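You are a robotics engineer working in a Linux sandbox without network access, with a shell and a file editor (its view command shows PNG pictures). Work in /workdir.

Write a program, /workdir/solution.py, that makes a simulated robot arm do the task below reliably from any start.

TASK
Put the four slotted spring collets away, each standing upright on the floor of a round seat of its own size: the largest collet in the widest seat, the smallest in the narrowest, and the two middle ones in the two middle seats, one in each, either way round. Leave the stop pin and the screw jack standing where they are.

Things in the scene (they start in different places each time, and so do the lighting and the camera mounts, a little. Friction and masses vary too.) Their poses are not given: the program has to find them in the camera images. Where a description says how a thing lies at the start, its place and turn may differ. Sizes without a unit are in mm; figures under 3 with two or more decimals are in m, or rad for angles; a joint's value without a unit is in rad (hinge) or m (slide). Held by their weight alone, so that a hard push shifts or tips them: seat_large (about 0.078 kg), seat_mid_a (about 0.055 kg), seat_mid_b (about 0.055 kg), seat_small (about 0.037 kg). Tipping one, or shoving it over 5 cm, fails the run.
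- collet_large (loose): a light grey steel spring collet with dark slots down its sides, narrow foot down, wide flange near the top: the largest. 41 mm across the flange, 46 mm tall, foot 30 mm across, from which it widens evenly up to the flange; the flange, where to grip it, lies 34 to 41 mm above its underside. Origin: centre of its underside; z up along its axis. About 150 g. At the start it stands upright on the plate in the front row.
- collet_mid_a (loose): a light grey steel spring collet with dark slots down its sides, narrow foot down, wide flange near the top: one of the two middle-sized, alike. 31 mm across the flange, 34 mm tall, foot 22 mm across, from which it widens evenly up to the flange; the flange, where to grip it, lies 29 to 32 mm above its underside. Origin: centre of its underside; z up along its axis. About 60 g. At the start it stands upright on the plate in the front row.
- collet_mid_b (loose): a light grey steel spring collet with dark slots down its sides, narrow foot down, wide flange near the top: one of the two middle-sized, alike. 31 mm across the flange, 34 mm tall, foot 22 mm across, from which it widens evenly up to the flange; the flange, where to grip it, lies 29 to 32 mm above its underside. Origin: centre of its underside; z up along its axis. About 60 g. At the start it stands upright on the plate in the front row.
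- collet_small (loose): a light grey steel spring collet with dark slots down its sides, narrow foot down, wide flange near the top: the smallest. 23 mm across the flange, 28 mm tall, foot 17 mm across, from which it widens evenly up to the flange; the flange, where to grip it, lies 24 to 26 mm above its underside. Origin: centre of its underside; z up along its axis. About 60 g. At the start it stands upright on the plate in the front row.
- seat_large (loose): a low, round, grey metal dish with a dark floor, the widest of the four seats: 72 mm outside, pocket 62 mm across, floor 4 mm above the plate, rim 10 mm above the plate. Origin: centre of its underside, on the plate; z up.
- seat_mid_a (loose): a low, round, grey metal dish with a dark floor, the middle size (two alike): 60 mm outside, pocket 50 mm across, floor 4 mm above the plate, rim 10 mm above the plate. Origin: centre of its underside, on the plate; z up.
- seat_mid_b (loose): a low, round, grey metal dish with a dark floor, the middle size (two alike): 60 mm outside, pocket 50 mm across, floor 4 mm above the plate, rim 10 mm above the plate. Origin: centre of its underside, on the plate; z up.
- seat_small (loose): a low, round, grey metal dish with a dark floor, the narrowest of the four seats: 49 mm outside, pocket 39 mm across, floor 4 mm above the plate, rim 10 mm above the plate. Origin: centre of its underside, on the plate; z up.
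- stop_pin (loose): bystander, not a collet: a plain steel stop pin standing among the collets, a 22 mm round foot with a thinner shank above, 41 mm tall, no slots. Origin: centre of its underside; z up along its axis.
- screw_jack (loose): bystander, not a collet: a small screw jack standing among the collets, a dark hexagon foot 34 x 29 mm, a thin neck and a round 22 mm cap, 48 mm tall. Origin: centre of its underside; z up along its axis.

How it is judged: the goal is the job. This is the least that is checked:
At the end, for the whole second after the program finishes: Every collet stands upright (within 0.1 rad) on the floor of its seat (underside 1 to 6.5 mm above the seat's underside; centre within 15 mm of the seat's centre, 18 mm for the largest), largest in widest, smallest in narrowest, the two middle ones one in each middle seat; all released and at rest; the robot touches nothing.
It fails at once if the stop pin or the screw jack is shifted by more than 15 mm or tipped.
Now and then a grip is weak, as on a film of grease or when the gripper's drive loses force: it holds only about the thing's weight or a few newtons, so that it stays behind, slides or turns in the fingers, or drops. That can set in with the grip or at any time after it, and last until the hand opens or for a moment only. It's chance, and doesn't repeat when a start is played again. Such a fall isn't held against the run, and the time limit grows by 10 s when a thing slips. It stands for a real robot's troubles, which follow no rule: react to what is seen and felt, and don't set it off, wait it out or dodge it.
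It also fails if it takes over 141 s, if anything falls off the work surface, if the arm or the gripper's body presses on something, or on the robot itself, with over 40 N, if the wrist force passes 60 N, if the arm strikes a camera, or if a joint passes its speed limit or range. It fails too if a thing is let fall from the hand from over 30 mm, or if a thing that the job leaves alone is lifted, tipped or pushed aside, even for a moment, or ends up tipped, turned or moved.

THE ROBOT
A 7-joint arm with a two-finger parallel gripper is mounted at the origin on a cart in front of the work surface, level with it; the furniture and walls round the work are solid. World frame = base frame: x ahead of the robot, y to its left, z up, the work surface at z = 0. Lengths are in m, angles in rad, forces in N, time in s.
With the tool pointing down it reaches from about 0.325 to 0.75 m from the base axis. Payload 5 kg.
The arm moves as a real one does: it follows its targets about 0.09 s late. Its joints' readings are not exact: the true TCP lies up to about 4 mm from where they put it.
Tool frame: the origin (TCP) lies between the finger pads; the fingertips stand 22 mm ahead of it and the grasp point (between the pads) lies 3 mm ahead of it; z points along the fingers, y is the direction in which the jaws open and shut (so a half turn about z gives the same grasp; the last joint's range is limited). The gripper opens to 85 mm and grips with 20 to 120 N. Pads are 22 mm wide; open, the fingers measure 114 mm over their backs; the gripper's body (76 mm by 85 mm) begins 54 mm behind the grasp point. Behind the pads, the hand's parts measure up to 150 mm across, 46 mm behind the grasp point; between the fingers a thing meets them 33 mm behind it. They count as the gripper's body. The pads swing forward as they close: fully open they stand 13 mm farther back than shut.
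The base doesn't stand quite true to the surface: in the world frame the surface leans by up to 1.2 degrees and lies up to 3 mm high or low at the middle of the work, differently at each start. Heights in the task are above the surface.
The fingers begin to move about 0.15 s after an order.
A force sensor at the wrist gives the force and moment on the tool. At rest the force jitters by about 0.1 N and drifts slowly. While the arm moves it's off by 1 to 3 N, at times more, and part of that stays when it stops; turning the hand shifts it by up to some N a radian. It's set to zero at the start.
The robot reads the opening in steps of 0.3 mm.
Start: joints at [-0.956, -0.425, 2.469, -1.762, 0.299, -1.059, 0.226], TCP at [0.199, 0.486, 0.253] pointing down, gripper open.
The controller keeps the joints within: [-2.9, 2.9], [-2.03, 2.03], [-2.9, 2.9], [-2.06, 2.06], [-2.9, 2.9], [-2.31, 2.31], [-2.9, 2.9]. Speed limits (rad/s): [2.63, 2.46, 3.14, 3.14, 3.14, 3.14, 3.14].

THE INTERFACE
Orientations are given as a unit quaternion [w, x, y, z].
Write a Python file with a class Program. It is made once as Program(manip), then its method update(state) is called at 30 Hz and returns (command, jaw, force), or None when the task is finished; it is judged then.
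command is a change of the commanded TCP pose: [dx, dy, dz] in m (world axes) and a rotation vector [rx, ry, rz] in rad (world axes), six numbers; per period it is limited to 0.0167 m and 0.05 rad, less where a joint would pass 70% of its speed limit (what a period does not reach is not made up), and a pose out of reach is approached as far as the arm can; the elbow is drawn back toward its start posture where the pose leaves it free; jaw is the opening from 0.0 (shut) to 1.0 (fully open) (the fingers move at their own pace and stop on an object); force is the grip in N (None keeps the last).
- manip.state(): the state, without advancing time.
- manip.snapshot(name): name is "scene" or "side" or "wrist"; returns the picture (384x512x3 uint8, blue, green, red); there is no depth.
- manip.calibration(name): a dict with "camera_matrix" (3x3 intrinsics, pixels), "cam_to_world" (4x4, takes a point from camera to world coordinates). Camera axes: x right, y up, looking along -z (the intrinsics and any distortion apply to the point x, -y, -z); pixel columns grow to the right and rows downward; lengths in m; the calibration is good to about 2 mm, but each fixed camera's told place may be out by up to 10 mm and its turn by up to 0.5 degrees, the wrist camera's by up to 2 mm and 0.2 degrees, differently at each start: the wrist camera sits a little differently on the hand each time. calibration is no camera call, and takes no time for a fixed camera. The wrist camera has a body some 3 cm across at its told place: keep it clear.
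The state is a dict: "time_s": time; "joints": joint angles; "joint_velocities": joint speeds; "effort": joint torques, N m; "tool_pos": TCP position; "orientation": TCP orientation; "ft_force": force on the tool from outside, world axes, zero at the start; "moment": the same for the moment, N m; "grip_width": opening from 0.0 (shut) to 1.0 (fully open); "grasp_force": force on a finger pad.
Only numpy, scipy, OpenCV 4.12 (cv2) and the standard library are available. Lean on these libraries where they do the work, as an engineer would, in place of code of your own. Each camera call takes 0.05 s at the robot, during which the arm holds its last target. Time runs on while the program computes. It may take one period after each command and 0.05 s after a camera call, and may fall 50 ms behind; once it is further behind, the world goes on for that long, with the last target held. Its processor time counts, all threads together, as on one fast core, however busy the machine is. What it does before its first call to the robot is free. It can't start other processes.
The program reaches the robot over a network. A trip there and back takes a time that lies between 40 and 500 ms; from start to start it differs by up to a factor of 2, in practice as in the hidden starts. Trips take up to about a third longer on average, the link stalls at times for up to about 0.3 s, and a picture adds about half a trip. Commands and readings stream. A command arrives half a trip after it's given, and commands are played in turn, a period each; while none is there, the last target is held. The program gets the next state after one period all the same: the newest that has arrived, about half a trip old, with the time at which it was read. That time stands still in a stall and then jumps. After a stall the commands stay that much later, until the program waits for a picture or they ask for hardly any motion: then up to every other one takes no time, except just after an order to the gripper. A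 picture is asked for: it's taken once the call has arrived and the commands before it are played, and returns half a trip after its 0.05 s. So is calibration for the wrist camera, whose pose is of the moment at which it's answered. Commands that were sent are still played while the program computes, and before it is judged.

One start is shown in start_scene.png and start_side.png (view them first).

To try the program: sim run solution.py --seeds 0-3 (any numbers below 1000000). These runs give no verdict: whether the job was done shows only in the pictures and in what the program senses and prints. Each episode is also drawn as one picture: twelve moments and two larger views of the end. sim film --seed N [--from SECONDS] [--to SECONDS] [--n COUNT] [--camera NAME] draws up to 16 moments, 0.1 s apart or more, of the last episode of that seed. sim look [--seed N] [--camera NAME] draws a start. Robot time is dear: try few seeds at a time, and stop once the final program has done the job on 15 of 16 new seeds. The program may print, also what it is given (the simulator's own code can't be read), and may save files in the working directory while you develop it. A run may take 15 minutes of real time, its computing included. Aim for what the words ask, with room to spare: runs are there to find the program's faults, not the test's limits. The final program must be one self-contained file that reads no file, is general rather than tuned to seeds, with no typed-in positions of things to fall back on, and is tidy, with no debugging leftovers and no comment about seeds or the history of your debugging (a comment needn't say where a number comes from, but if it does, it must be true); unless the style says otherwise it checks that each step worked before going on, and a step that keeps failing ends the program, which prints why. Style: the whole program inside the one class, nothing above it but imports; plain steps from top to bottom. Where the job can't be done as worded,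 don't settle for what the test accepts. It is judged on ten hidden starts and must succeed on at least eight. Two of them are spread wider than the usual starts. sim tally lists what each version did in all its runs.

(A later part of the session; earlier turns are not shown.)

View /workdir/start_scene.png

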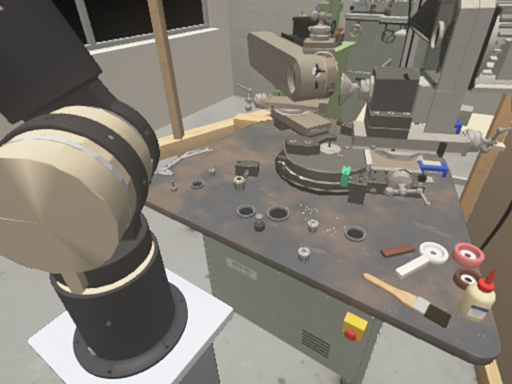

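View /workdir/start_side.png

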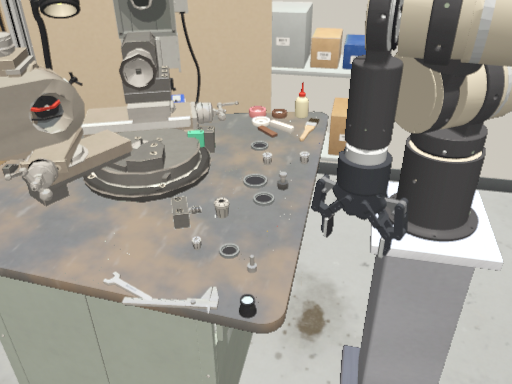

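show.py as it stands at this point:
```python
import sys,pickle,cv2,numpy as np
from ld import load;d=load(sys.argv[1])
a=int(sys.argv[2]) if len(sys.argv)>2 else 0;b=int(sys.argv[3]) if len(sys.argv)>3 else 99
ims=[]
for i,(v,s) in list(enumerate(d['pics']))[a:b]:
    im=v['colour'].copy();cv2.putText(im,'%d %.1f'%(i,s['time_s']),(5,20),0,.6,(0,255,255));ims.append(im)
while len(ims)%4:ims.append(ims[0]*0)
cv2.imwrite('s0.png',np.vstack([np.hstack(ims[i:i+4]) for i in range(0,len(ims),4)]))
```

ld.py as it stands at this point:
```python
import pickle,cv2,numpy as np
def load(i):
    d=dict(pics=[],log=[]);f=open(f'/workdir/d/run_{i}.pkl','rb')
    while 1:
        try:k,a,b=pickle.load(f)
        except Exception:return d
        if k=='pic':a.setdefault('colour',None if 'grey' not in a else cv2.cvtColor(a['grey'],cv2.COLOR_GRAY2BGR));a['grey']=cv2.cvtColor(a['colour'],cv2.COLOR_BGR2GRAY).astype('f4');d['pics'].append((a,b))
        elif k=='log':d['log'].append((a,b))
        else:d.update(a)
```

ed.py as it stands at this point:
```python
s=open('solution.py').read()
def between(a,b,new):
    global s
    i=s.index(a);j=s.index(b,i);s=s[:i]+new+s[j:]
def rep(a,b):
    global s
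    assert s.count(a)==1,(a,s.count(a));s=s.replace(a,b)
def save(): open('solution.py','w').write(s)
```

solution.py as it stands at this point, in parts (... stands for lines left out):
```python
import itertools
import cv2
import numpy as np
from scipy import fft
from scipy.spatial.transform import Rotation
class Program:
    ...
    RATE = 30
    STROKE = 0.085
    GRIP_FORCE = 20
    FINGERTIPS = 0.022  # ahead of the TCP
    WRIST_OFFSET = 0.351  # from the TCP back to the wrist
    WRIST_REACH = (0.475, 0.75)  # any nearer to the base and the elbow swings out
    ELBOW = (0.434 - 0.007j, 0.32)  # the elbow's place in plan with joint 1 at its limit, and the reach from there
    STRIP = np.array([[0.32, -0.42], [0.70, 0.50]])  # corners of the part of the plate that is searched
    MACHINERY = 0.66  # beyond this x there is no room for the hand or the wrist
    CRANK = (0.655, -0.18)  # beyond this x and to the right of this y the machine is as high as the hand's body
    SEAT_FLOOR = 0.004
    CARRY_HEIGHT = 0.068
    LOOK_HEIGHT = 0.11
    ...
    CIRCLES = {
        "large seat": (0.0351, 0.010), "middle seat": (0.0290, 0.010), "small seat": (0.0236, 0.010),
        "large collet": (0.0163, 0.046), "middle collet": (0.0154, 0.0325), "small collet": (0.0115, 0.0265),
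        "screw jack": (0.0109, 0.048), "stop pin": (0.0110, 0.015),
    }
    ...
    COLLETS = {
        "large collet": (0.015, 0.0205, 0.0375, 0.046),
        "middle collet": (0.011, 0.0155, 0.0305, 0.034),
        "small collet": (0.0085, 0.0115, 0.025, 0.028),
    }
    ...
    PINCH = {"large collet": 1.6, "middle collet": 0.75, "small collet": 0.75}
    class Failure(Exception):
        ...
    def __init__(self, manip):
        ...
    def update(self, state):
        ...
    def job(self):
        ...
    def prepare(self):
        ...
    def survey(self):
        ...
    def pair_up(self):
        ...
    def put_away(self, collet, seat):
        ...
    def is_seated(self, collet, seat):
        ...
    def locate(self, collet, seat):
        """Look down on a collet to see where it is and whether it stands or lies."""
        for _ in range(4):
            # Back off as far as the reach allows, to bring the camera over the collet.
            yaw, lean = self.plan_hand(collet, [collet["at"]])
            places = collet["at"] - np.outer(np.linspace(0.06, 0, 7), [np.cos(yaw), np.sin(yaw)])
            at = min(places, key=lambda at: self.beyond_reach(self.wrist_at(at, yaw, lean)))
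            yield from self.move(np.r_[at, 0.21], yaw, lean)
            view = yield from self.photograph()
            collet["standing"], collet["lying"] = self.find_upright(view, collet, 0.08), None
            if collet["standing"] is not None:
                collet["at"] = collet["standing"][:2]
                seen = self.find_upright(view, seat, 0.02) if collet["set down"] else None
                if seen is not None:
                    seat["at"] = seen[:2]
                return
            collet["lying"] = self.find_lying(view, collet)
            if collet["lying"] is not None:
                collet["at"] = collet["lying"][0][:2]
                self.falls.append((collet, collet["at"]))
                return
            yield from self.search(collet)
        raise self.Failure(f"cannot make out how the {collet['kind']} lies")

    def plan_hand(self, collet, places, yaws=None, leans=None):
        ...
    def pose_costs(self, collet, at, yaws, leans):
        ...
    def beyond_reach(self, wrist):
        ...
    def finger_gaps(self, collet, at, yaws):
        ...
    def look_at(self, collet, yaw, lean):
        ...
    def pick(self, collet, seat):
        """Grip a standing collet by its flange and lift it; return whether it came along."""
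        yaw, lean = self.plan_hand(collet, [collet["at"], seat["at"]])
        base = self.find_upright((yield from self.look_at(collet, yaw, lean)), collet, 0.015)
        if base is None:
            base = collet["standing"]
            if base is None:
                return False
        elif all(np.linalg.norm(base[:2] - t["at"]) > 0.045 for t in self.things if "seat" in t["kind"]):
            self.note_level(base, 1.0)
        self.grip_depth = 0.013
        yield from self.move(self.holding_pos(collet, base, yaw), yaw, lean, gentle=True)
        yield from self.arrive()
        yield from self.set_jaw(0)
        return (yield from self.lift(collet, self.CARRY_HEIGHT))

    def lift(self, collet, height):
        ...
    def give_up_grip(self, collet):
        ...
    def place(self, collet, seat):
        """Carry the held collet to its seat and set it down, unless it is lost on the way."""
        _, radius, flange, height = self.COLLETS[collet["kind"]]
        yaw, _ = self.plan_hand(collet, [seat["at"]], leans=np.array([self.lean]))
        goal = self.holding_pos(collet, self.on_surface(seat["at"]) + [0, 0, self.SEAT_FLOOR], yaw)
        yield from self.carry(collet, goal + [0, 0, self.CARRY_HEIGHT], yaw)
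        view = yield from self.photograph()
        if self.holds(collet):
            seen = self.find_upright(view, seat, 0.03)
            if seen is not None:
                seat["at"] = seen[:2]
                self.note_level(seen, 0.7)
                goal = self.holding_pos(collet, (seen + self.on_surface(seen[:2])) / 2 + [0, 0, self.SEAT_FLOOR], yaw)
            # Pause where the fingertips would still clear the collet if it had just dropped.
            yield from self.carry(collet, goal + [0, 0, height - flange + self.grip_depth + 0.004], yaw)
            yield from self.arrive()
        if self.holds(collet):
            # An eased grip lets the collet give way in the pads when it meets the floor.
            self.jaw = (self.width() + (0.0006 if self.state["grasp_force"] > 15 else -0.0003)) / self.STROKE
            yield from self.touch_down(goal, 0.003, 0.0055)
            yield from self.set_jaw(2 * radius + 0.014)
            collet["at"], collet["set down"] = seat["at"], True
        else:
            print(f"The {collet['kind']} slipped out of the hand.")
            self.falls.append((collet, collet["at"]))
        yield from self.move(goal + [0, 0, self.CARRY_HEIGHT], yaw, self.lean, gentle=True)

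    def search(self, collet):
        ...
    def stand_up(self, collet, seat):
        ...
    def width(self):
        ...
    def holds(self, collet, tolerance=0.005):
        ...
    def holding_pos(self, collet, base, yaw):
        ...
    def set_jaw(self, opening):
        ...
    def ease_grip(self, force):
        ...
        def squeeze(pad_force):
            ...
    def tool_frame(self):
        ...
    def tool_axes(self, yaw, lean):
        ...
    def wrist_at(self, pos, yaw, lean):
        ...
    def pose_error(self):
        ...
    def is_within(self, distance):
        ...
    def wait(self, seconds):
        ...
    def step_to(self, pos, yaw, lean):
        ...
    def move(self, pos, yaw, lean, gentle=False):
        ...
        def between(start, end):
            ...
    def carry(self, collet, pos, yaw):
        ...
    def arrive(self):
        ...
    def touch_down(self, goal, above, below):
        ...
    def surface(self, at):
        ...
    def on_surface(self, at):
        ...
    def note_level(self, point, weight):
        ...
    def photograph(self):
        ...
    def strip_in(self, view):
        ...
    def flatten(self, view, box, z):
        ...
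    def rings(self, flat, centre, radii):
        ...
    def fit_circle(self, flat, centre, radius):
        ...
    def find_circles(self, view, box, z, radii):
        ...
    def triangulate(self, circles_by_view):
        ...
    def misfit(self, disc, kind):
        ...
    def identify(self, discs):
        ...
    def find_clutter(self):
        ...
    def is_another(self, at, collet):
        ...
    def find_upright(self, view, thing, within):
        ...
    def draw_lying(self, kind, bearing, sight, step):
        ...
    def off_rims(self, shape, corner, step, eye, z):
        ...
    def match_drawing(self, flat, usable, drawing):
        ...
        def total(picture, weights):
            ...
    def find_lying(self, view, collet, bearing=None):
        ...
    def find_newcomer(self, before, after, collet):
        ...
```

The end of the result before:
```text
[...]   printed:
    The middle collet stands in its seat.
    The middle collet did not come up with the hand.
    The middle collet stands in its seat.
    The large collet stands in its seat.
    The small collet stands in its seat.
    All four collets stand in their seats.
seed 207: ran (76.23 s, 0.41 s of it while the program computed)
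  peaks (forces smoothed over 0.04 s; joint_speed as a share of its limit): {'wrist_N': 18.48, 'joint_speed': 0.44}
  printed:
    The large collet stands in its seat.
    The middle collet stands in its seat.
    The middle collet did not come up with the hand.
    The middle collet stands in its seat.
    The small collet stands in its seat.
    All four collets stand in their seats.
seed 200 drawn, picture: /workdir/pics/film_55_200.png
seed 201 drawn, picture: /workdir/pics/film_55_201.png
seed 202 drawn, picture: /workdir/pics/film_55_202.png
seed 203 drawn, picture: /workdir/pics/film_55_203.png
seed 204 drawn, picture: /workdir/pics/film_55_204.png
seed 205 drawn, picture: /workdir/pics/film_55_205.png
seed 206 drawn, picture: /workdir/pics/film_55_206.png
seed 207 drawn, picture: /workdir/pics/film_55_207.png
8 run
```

```bash
cd /workdir; python3 mkdev.py; sim run dev.py --seeds 205 | tee o.txt;  I=$(grep -o 'ID [0-9]*' o.txt | cut -c4-); python3 show.py $I 10 22
```

View /workdir/s0.png

View /workdir/pics/film_55_205.png

```text
seed 205: ran (74.27 s, 0.39 s of it while the program computed)
  peaks (forces smoothed over 0.04 s; joint_speed as a share of its limit): {'wrist_N': 17.14, 'joint_speed': 0.39}
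  printed:
    ID 64539
    9.6 trip 0.43 5 [-0.5 -1.2 12.9] [ 603 -297] [481  89] [462 261] [565  35] [395 194] [582 255] [ 488 -101] [ 415 -160] [476 174] [ 430 -315]
      11.6 #5 small collet [ 2.  -2.4  1.3] yaw 0.0 lean 0.10;  18.0 #6 small seat [ 2.8 -0.9  1.7] yaw 0.0 lean 0.10; touch True -0.8 g 9.1;  25.2 #7 small collet [1.5 4.9 9.2] yaw 0.0 lean 0.00;  25.2 #7 small seat [-0.1  4.   2.6] yaw 0.0 lean 0.00;The small collet stands in its seat.
      26.9 #8 middle collet [ 1.3 -3.3 -0.1] yaw 0.0 lean 0.00;  33.0 #9 middle seat [ 2.4 -2.7  0.3] yaw 0.0 lean 0.00; touch True -2.2 g 7.5;  40.3 #10 middle collet [1.3 4.1 8.2] yaw 0.0 lean 0.00;  40.3 #10 middle seat [-0.3  3.3  2.3] yaw 0.0 lean 0.00;The middle collet stands in its seat.
      43.0 #11 large collet [-0.  -6.  -2.5] yaw -1.4 lean -0.30;  51.0 #12 large seat [3.8 0.9 1.4] yaw 0.0 lean -0.30; touch True 1.6 g 4.4;  56.5 #13 large collet [1.8 1.9 7. ] yaw -0.1 lean -0.10;  56.5 #13 large seat [1.4 0.4 1.9] yaw -0.1 lean -0.10;The large collet stands in its seat.
      59.9 #14 middle collet [ 0.7 -0.8 -1.5] yaw 0.0 lean 0.00;  65.7 #15 middle seat [ 0.5 -2.9  0.7] yaw 0.0 lean 0.00; touch True -1.3 g 8.0;  72.8 #16 middle collet [-1.7  3.9  6.5] yaw 0.0 lean 0.00;  72.8 #16 middle seat [-2.7  2.9  0.3] yaw 0.0 lean 0.00;The middle collet stands in its seat.
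    All four collets stand in their seats.
seed 205 drawn, picture: /workdir/pics/film_56_205.png
1 run
```

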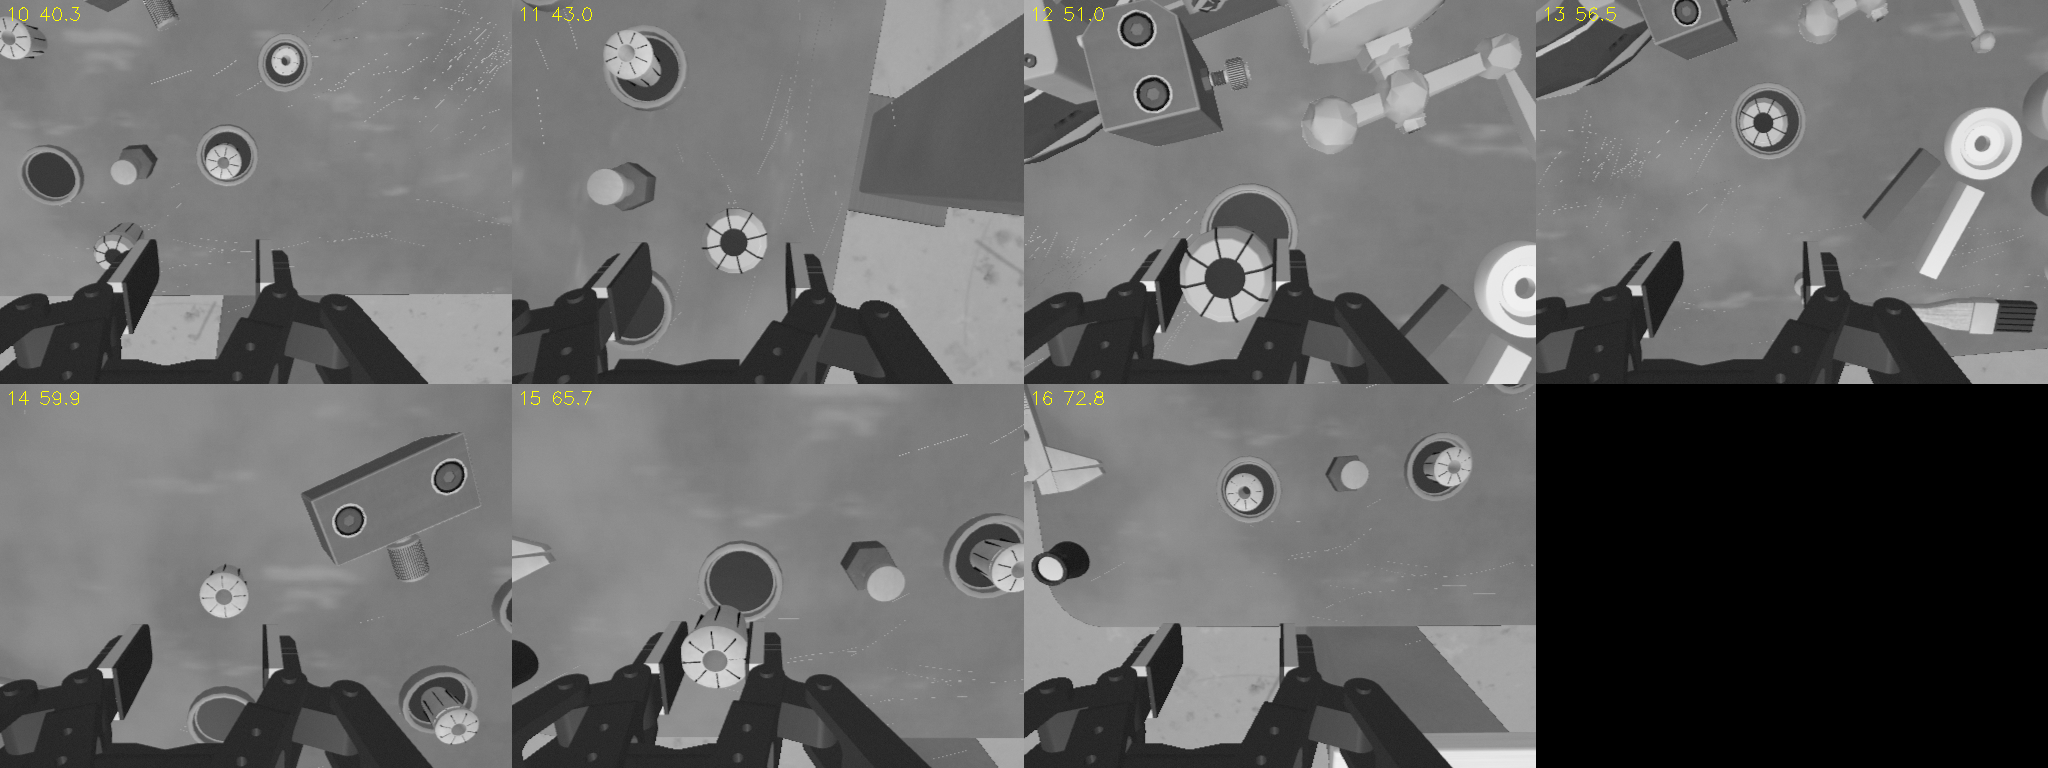

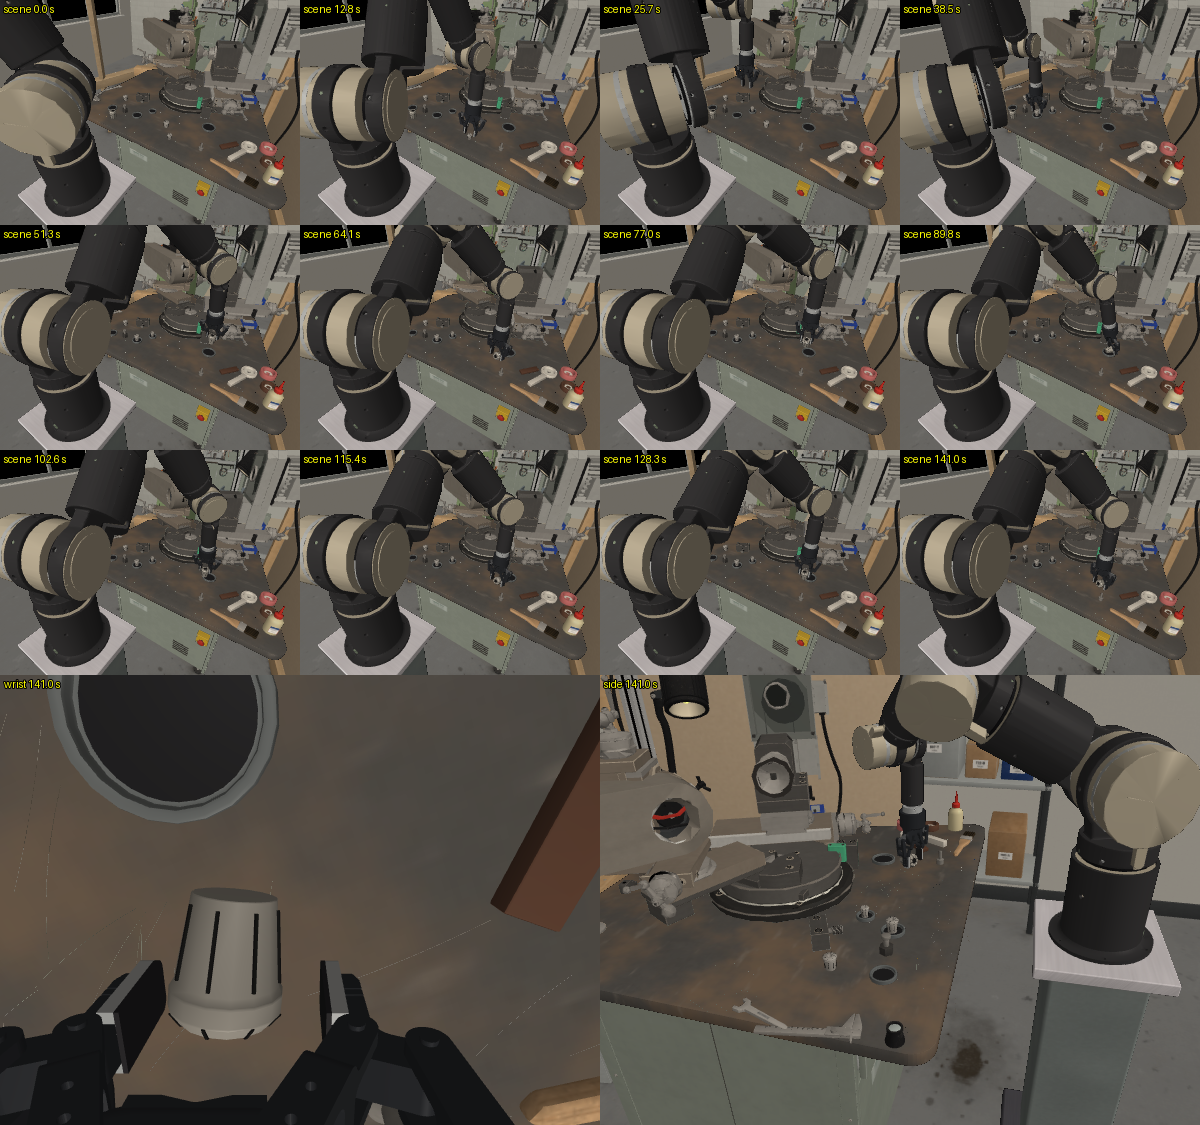

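```bash
cd /workdir; cat > t10.py <<'E'
from ld import *
from solution import Program
np.set_printoptions(precision=1,suppress=True)
d=load('64539');P=Program(None);P.intrinsics=d['K'];P.plane=d['plane'];P.things=d['things']
v=d['pics'][12][0];near=P.on_surface(np.array([.603,-.297]));r,h=P.CIRCLES['large seat']
for c in P.find_circles(v,near[:2]+.065*np.array([[-1],[1]]),near[2]+h,r*np.array([.98,1.03])):
    print(round(c['share'],2),round(c['bore'],2),(c['eye']+c['ray']*r/c['size']-[0,0,h]-near)*1e3)
for c in P.find_circles(v,near[:2]+.09*np.array([[-1],[1]]),near[2]+h,r*np.array([.92,.98,1.03])):
    print('wide',round(c['share'],2),round(c['bore'],2),(c['eye']+c['ray']*r/c['size']-[0,0,h]-near)*1e3)
E
python3 t10.py
```

```text
0.58 1.14 [3.9 0.6 1.3]
0.71 0.29 [-28.4  17.9  -4.5]
wide 0.58 1.16 [3.8 0.6 1.7]
wide 0.71 0.29 [-28.3  17.9  -4.4]
```

```bash
cd /workdir; python3 - <<'E'
from ed import *
rep("            if fits:\n","            if fits and np.linalg.norm(base[:2] - near[:2]) < within:\n")
rep('''            seen = self.find_upright(view, seat, 0.03)
''','''            seen = self.find_upright(view, seat, 0.012)  # any wider and the held flange could pass for the seat
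''')
rep('''                seen = self.find_upright(view, seat, 0.02) if collet["set down"] else None
                if seen is not None:
                    seat["at"] = seen[:2]
''','')
rep('''            collet["standing"], collet["lying"] = self.find_upright(view, collet, 0.08), None
''','''            seen = self.find_upright(view, seat, 0.04) if np.linalg.norm(collet["at"] - seat["at"]) < 0.08 else None
            if seen is not None:
                seat["at"] = seen[:2]
            collet["standing"], collet["lying"] = self.find_upright(view, collet, 0.09), None
''')
rep("collet, 0.015)","collet, 0.02)")
rep('"""Look down on a collet to see where it is and whether it stands or lies."""','"""Look down on a collet to see where it is and whether it stands or lies, and on its seat if that is near."""')
save()
E
sim run solution.py --seeds 205,300-306
```

```text
seed 205: ran (74.69 s, 0.49 s of it while the program computed)
  peaks (forces smoothed over 0.04 s; joint_speed as a share of its limit): {'wrist_N': 17.24, 'joint_speed': 0.39}
  printed:
    The small collet stands in its seat.
    The middle collet stands in its seat.
    The large collet stands in its seat.
    The middle collet stands in its seat.
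    All four collets stand in their seats.
seed 300: ran (65.04 s, 0.57 s of it while the program computed)
  peaks (forces smoothed over 0.04 s; joint_speed as a share of its limit): {'wrist_N': 22.28, 'joint_speed': 0.37}
  printed:
    The middle collet stands in its seat.
    The middle collet stands in its seat.
    The large collet stands in its seat.
    The small collet stands in its seat.
    All four collets stand in their seats.
seed 301: ran (85.22 s, 0.47 s of it while the program computed)
  peaks (forces smoothed over 0.04 s; joint_speed as a share of its limit): {'wrist_N': 22.24, 'joint_speed': 0.64}
  printed:
    The middle collet stands in its seat.
    The middle collet stands in its seat.
    The small collet stands in its seat.
    The large collet did not come up with the hand.
    The large collet stands in its seat.
    All four collets stand in their seats.
seed 302: ran (68.83 s, 0.51 s of it while the program computed)
  peaks (forces smoothed over 0.04 s; joint_speed as a share of its limit): {'wrist_N': 23.36, 'joint_speed': 0.41}
  printed:
    The middle collet stands in its seat.
    The large collet stands in its seat.
    The middle collet stands in its seat.
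    The small collet stands in its seat.
    All four collets stand in their seats.
seed 303: ran (68.64 s, 0.38 s of it while the program computed)
  peaks (forces smoothed over 0.04 s; joint_speed as a share of its limit): {'wrist_N': 16.52, 'joint_speed': 0.47}
  printed:
    The middle collet stands in its seat.
    The small collet stands in its seat.
    The middle collet stands in its seat.
    The large collet stands in its seat.
    All four collets stand in their seats.
seed 304: ran (73.33 s, 0.54 s of it while the program computed)
  peaks (forces smoothed over 0.04 s; joint_speed as a share of its limit): {'wrist_N': 19.53, 'joint_speed': 0.37}
  printed:
    The large collet stands in its seat.
    The middle collet stands in its seat.
    The middle collet stands in its seat.
    The small collet stands in its seat.
    All four collets stand in their seats.
seed 305: ran (75.48 s, 0.46 s of it while the program computed)
  peaks (forces smoothed over 0.04 s; joint_speed as a share of its limit): {'wrist_N': 16.3, 'joint_speed': 0.49}
  printed:
    The large collet stands in its seat.
    The middle collet stands in its seat.
    The middle collet stands in its seat.
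    The small collet stands in its seat.
    All four collets stand in their seats.
seed 306: ran (66.72 s, 0.42 s of it while the program computed)
  peaks (forces smoothed over 0.04 s; joint_speed as a share of its limit): {'wrist_N': 21.68, 'joint_speed': 0.41}
  printed:
    The small collet stands in its seat.
    The large collet stands in its seat.
    The middle collet stands in its seat.
    The middle collet stands in its seat.
    All four collets stand in their seats.
seed 205 drawn, picture: /workdir/pics/film_64_205.png
seed 300 drawn, picture: /workdir/pics/film_64_300.png
seed 301 drawn, picture: /workdir/pics/film_64_301.png
seed 302 drawn, picture: /workdir/pics/film_64_302.png
seed 303 drawn, picture: /workdir/pics/film_64_303.png
seed 304 drawn, picture: /workdir/pics/film_64_304.png
seed 305 drawn, picture: /workdir/pics/film_64_305.png
seed 306 drawn, picture: /workdir/pics/film_64_306.png
8 run
```

```bash
cd /workdir; sim run solution.py --seeds 307-315 | grep -v 'stands in its seat'; python3 - <<'E'
import cv2,glob,numpy as np
ims=[]
for s in range(300,316):
    f=sorted(glob.glob(f'pics/film_*_{s}.png'))[-1];im=cv2.imread(f)[675:,600:][110:370,170:440]
    im=cv2.resize(im,None,fx=1.8,fy=1.8,interpolation=cv2.INTER_CUBIC);im=cv2.convertScaleAbs(im,alpha=1.6);cv2.putText(im,str(s),(5,20),0,.7,(0,255,255),2);ims.append(im)
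cv2.imwrite('z.png',np.vstack([np.hstack(ims[i:i+4]) for i in range(0,16,4)]))
E
```

View /workdir/z.png

```text
seed 307: ran (68.07 s, 0.44 s of it while the program computed)
  peaks (forces smoothed over 0.04 s; joint_speed as a share of its limit): {'wrist_N': 21.99, 'joint_speed': 0.46}
  printed:
    All four collets stand in their seats.
seed 308: ran (74.88 s, 0.41 s of it while the program computed)
  peaks (forces smoothed over 0.04 s; joint_speed as a share of its limit): {'wrist_N': 19.88, 'joint_speed': 0.4}
  printed:
    The middle collet did not come up with the hand.
    All four collets stand in their seats.
seed 309: ran (69.51 s, 0.51 s of it while the program computed)
  peaks (forces smoothed over 0.04 s; joint_speed as a share of its limit): {'wrist_N': 21.46, 'joint_speed': 0.37}
  printed:
    All four collets stand in their seats.
seed 310: ran (71.37 s, 0.47 s of it while the program computed)
  peaks (forces smoothed over 0.04 s; joint_speed as a share of its limit): {'wrist_N': 19.14, 'joint_speed': 0.4}
  printed:
    All four collets stand in their seats.
seed 311: ran (69.18 s, 0.38 s of it while the program computed)
  peaks (forces smoothed over 0.04 s; joint_speed as a share of its limit): {'wrist_N': 22.44, 'joint_speed': 0.37}
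  printed:
    All four collets stand in their seats.
seed 312: ran (68.55 s, 0.51 s of it while the program computed)
  peaks (forces smoothed over 0.04 s; joint_speed as a share of its limit): {'wrist_N': 24.02, 'joint_speed': 0.45}
  printed:
    All four collets stand in their seats.
seed 313: ran (97.72 s, 0.43 s of it while the program computed)
  peaks (forces smoothed over 0.04 s; joint_speed as a share of its limit): {'wrist_N': 21.52, 'joint_speed': 0.68}
  printed:
    The middle collet did not come up with the hand.
    The middle collet did not come up with the hand.
    All four collets stand in their seats.
seed 314: ran (72.92 s, 0.37 s of it while the program computed)
  peaks (forces smoothed over 0.04 s; joint_speed as a share of its limit): {'wrist_N': 19.98, 'joint_speed': 0.38}
  printed:
    All four collets stand in their seats.
seed 315: ran (73.55 s, 0.39 s of it while the program computed)
  peaks (forces smoothed over 0.04 s; joint_speed as a share of its limit): {'wrist_N': 16.77, 'joint_speed': 0.41}
  printed:
    All four collets stand in their seats.
seed 307 drawn, picture: /workdir/pics/film_73_307.png
seed 308 drawn, picture: /workdir/pics/film_73_308.png
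seed 309 drawn, picture: /workdir/pics/film_73_309.png
seed 310 drawn, picture: /workdir/pics/film_73_310.png
seed 311 drawn, picture: /workdir/pics/film_73_311.png
seed 312 drawn, picture: /workdir/pics/film_73_312.png
seed 313 drawn, picture: /workdir/pics/film_73_313.png
seed 314 drawn, picture: /workdir/pics/film_73_314.png
seed 315 drawn, picture: /workdir/pics/film_73_315.png
9 run
```

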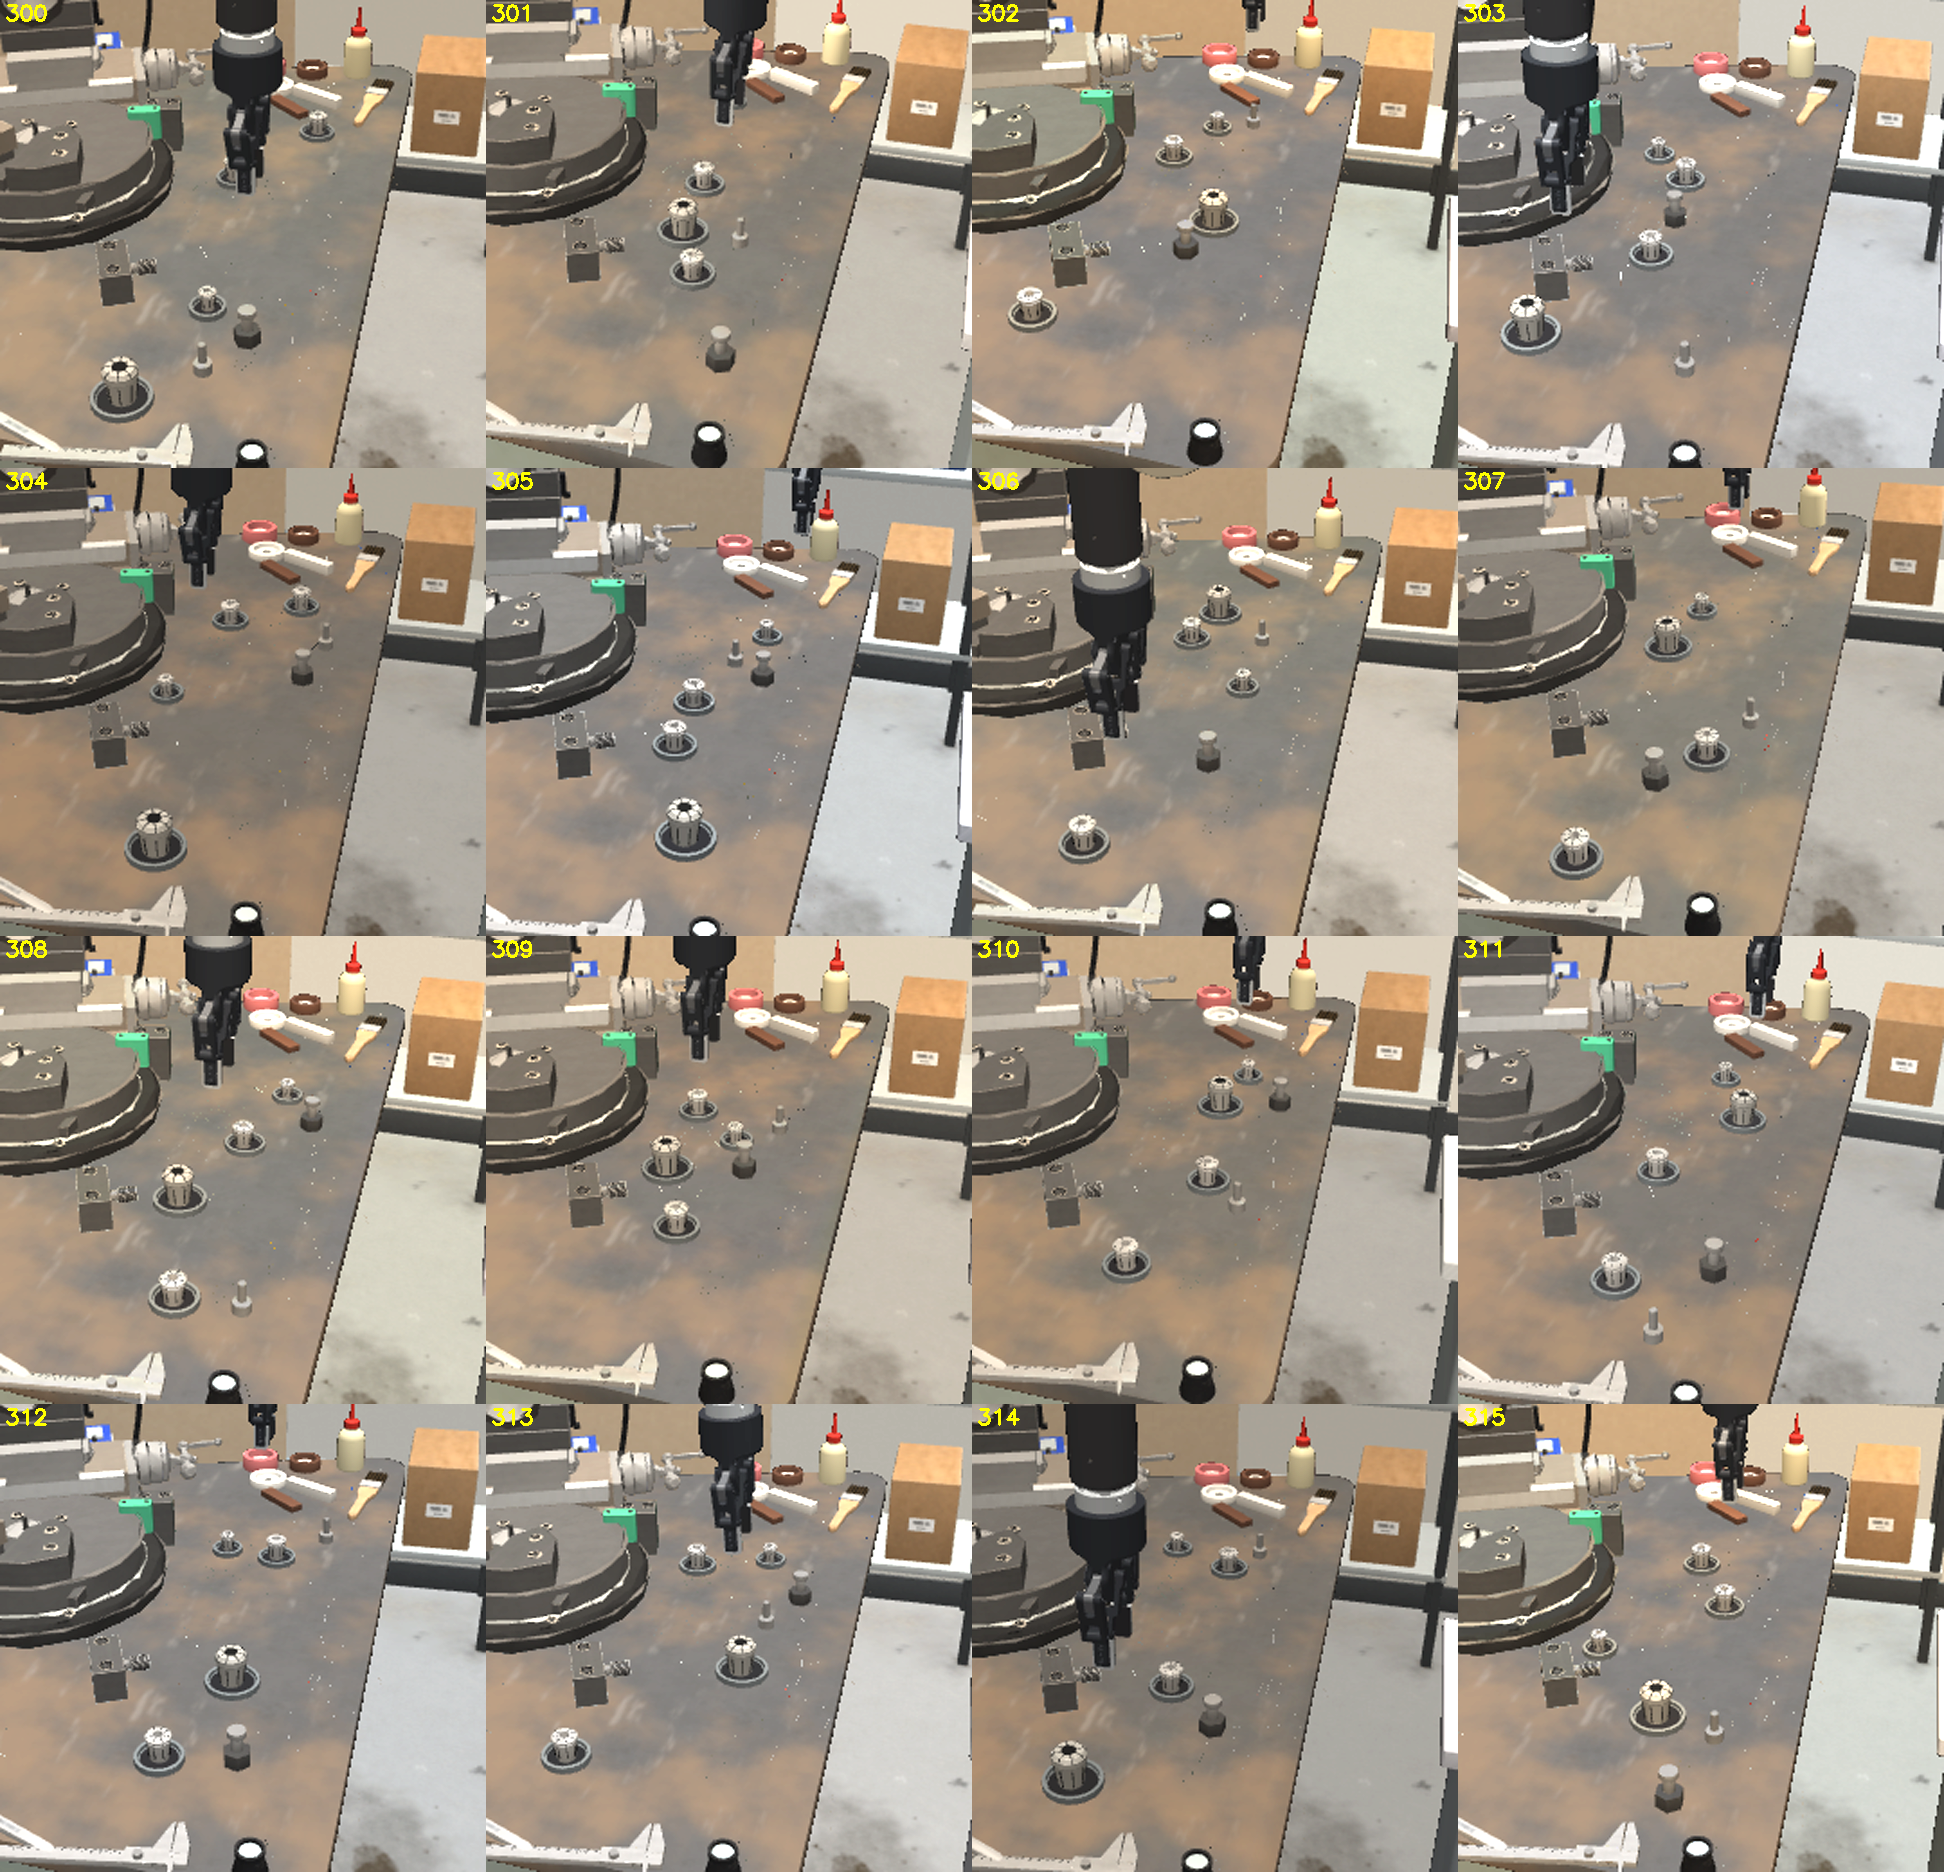

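```bash
cd /workdir; sim film --seed 300 --n 2 --camera scene; sim film --seed 301 --n 2 --camera scene; sim film --seed 313 --n 2 --camera scene; sim tally | tail -15; python3 - <<'E'
import glob,os,cv2,numpy as np
fs=sorted(glob.glob('pics/*'),key=os.path.getmtime)[-3:];ims=[cv2.imread(f) for f in fs];print(fs,[i.shape for i in ims])
cv2.imwrite('z.png',cv2.convertScaleAbs(cv2.resize(np.vstack(ims),None,fx=1.5,fy=1.5,interpolation=cv2.INTER_CUBIC),alpha=1.5))
E
grep -n 'print\|open(' solution.py; wc -l solution.py
```

View /workdir/z.png

```text
picture: /workdir/pics/part_0_300.png
picture: /workdir/pics/part_1_301.png
picture: /workdir/pics/part_2_313.png
versions 1-7: 15 runs
version 8, dev.py: 1 runs, on seeds 3; peak wrist force 27 N, highest fall 1 mm, largest shift of a thing to be left alone 0 mm
version 9, dev.py: 8 runs, on seeds 10-17; peak wrist force 84 N, highest fall 0 mm, largest shift of a thing to be left alone 0 mm
version 10, dev.py: 3 runs, on seeds 11,15,17; peak wrist force 24 N, highest fall 0 mm, largest shift of a thing to be left alone 0 mm
version 11, dev.py: 4 runs, on seeds 10,12-13,16; peak wrist force 19 N, highest fall 9 mm, largest shift of a thing to be left alone 0 mm
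version 12, dev.py: 3 runs, on seeds 12-13,16; peak wrist force 41 N, highest fall 8 mm, largest shift of a thing to be left alone 0 mm
version 13, dev.py: 2 runs, on seeds 12,14; peak wrist force 39 N, highest fall 6 mm, largest shift of a thing to be left alone 0 mm
version 14, solution.py: 8 runs, on seeds 100-107; peak wrist force 23 N, highest fall 0 mm, largest shift of a thing to be left alone 0 mm
version 15, dev.py: 1 runs, on seeds 103; peak wrist force 18 N, highest fall 0 mm, largest shift of a thing to be left alone 0 mm
version 16, dev.py: 2 runs, on seeds 103,205; peak wrist force 20 N, highest fall 0 mm, largest shift of a thing to be left alone 0 mm
version 17, dev.py: 1 runs, on seeds 13; peak wrist force 24 N, highest fall 3 mm, largest shift of a thing to be left alone 0 mm
version 18, solution.py: 8 runs, on seeds 200-207; peak wrist force 23 N, highest fall 0 mm, largest shift of a thing to be left alone 0 mm
version 19, solution.py as it stands: 17 runs, on seeds 205,300-315; peak wrist force 24 N, highest fall 0 mm, largest shift of a thing to be left alone 0 mm
['pics/part_0_300.png', 'pics/part_1_301.png', 'pics/part_2_313.png'] [(450, 1200, 3), (450, 1200, 3), (450, 1200, 3)]
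59:            print(f"Stopped: {reason}.")
75:        print("All four collets stand in their seats.")
116:                print(f"The {collet['kind']} stands in its seat.")
223:            print(f"The {collet['kind']} did not come up with the hand.")
228:        print(f"The fingers missed the flange of the {collet['kind']}.")
257:            print(f"The {collet['kind']} slipped out of the hand.")
263:        print(f"Searching for the {collet['kind']}.")
278:        print(f"The {collet['kind']} lies on its side.")
699 solution.py
```

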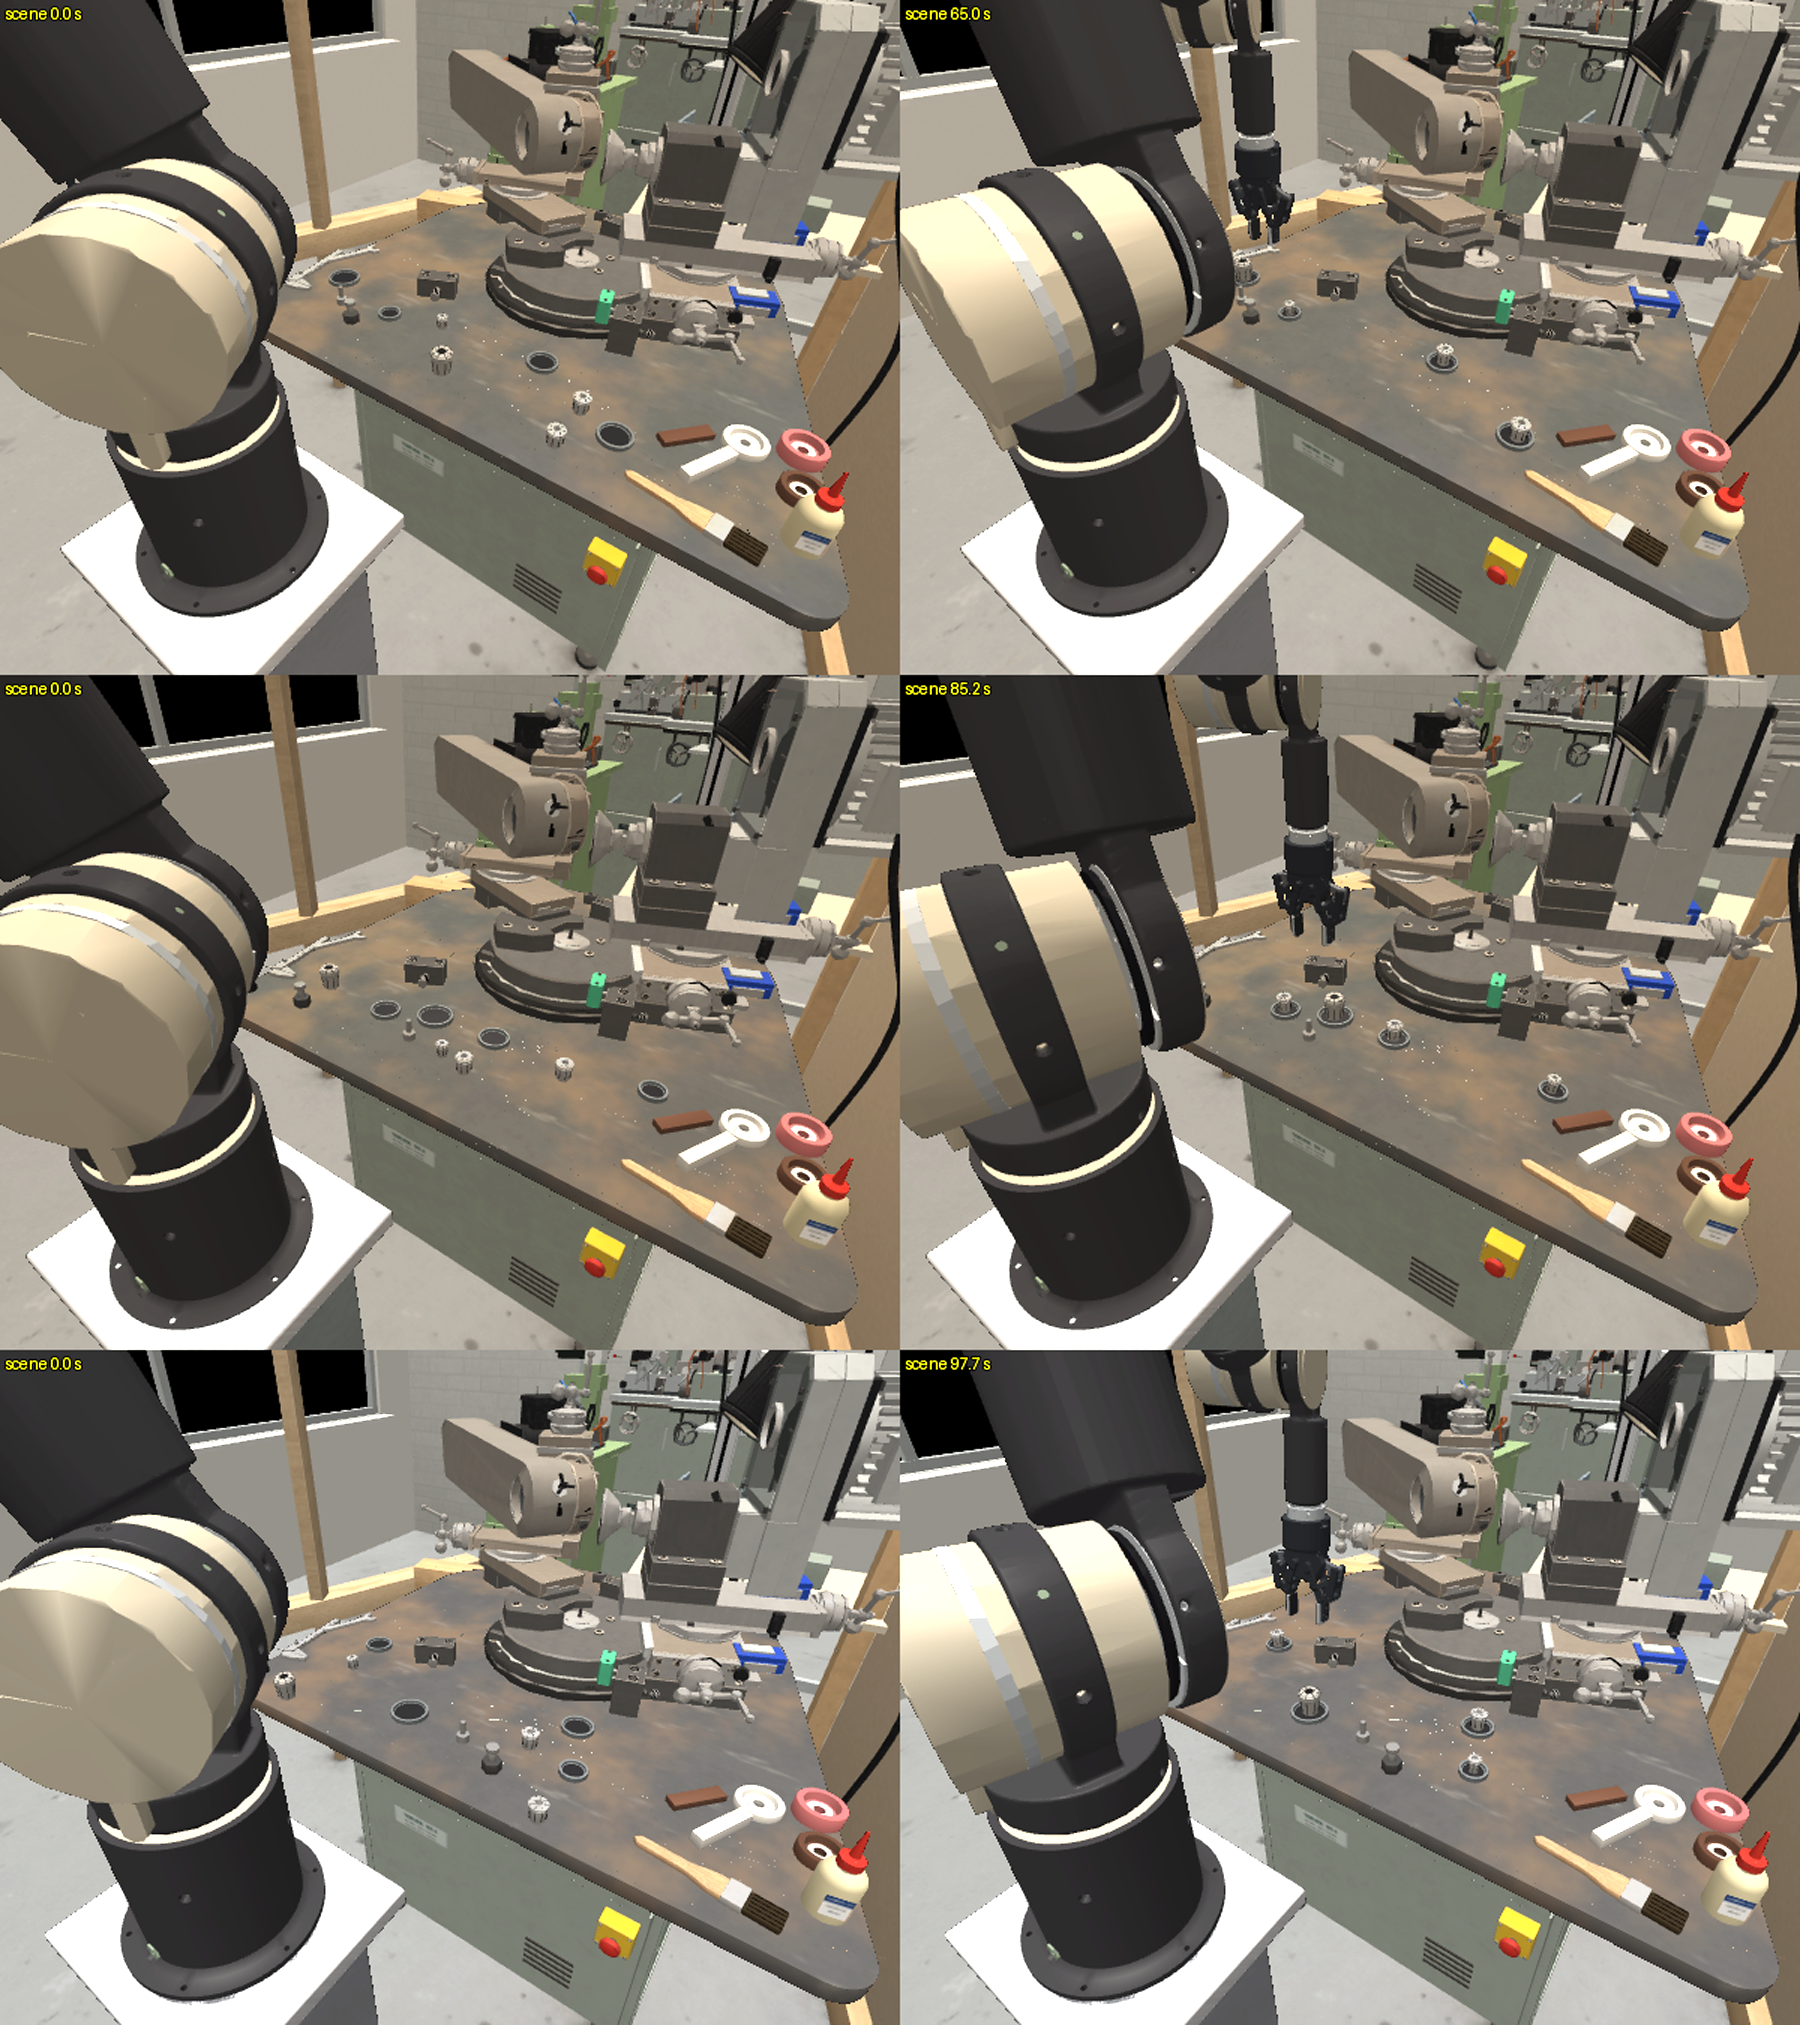

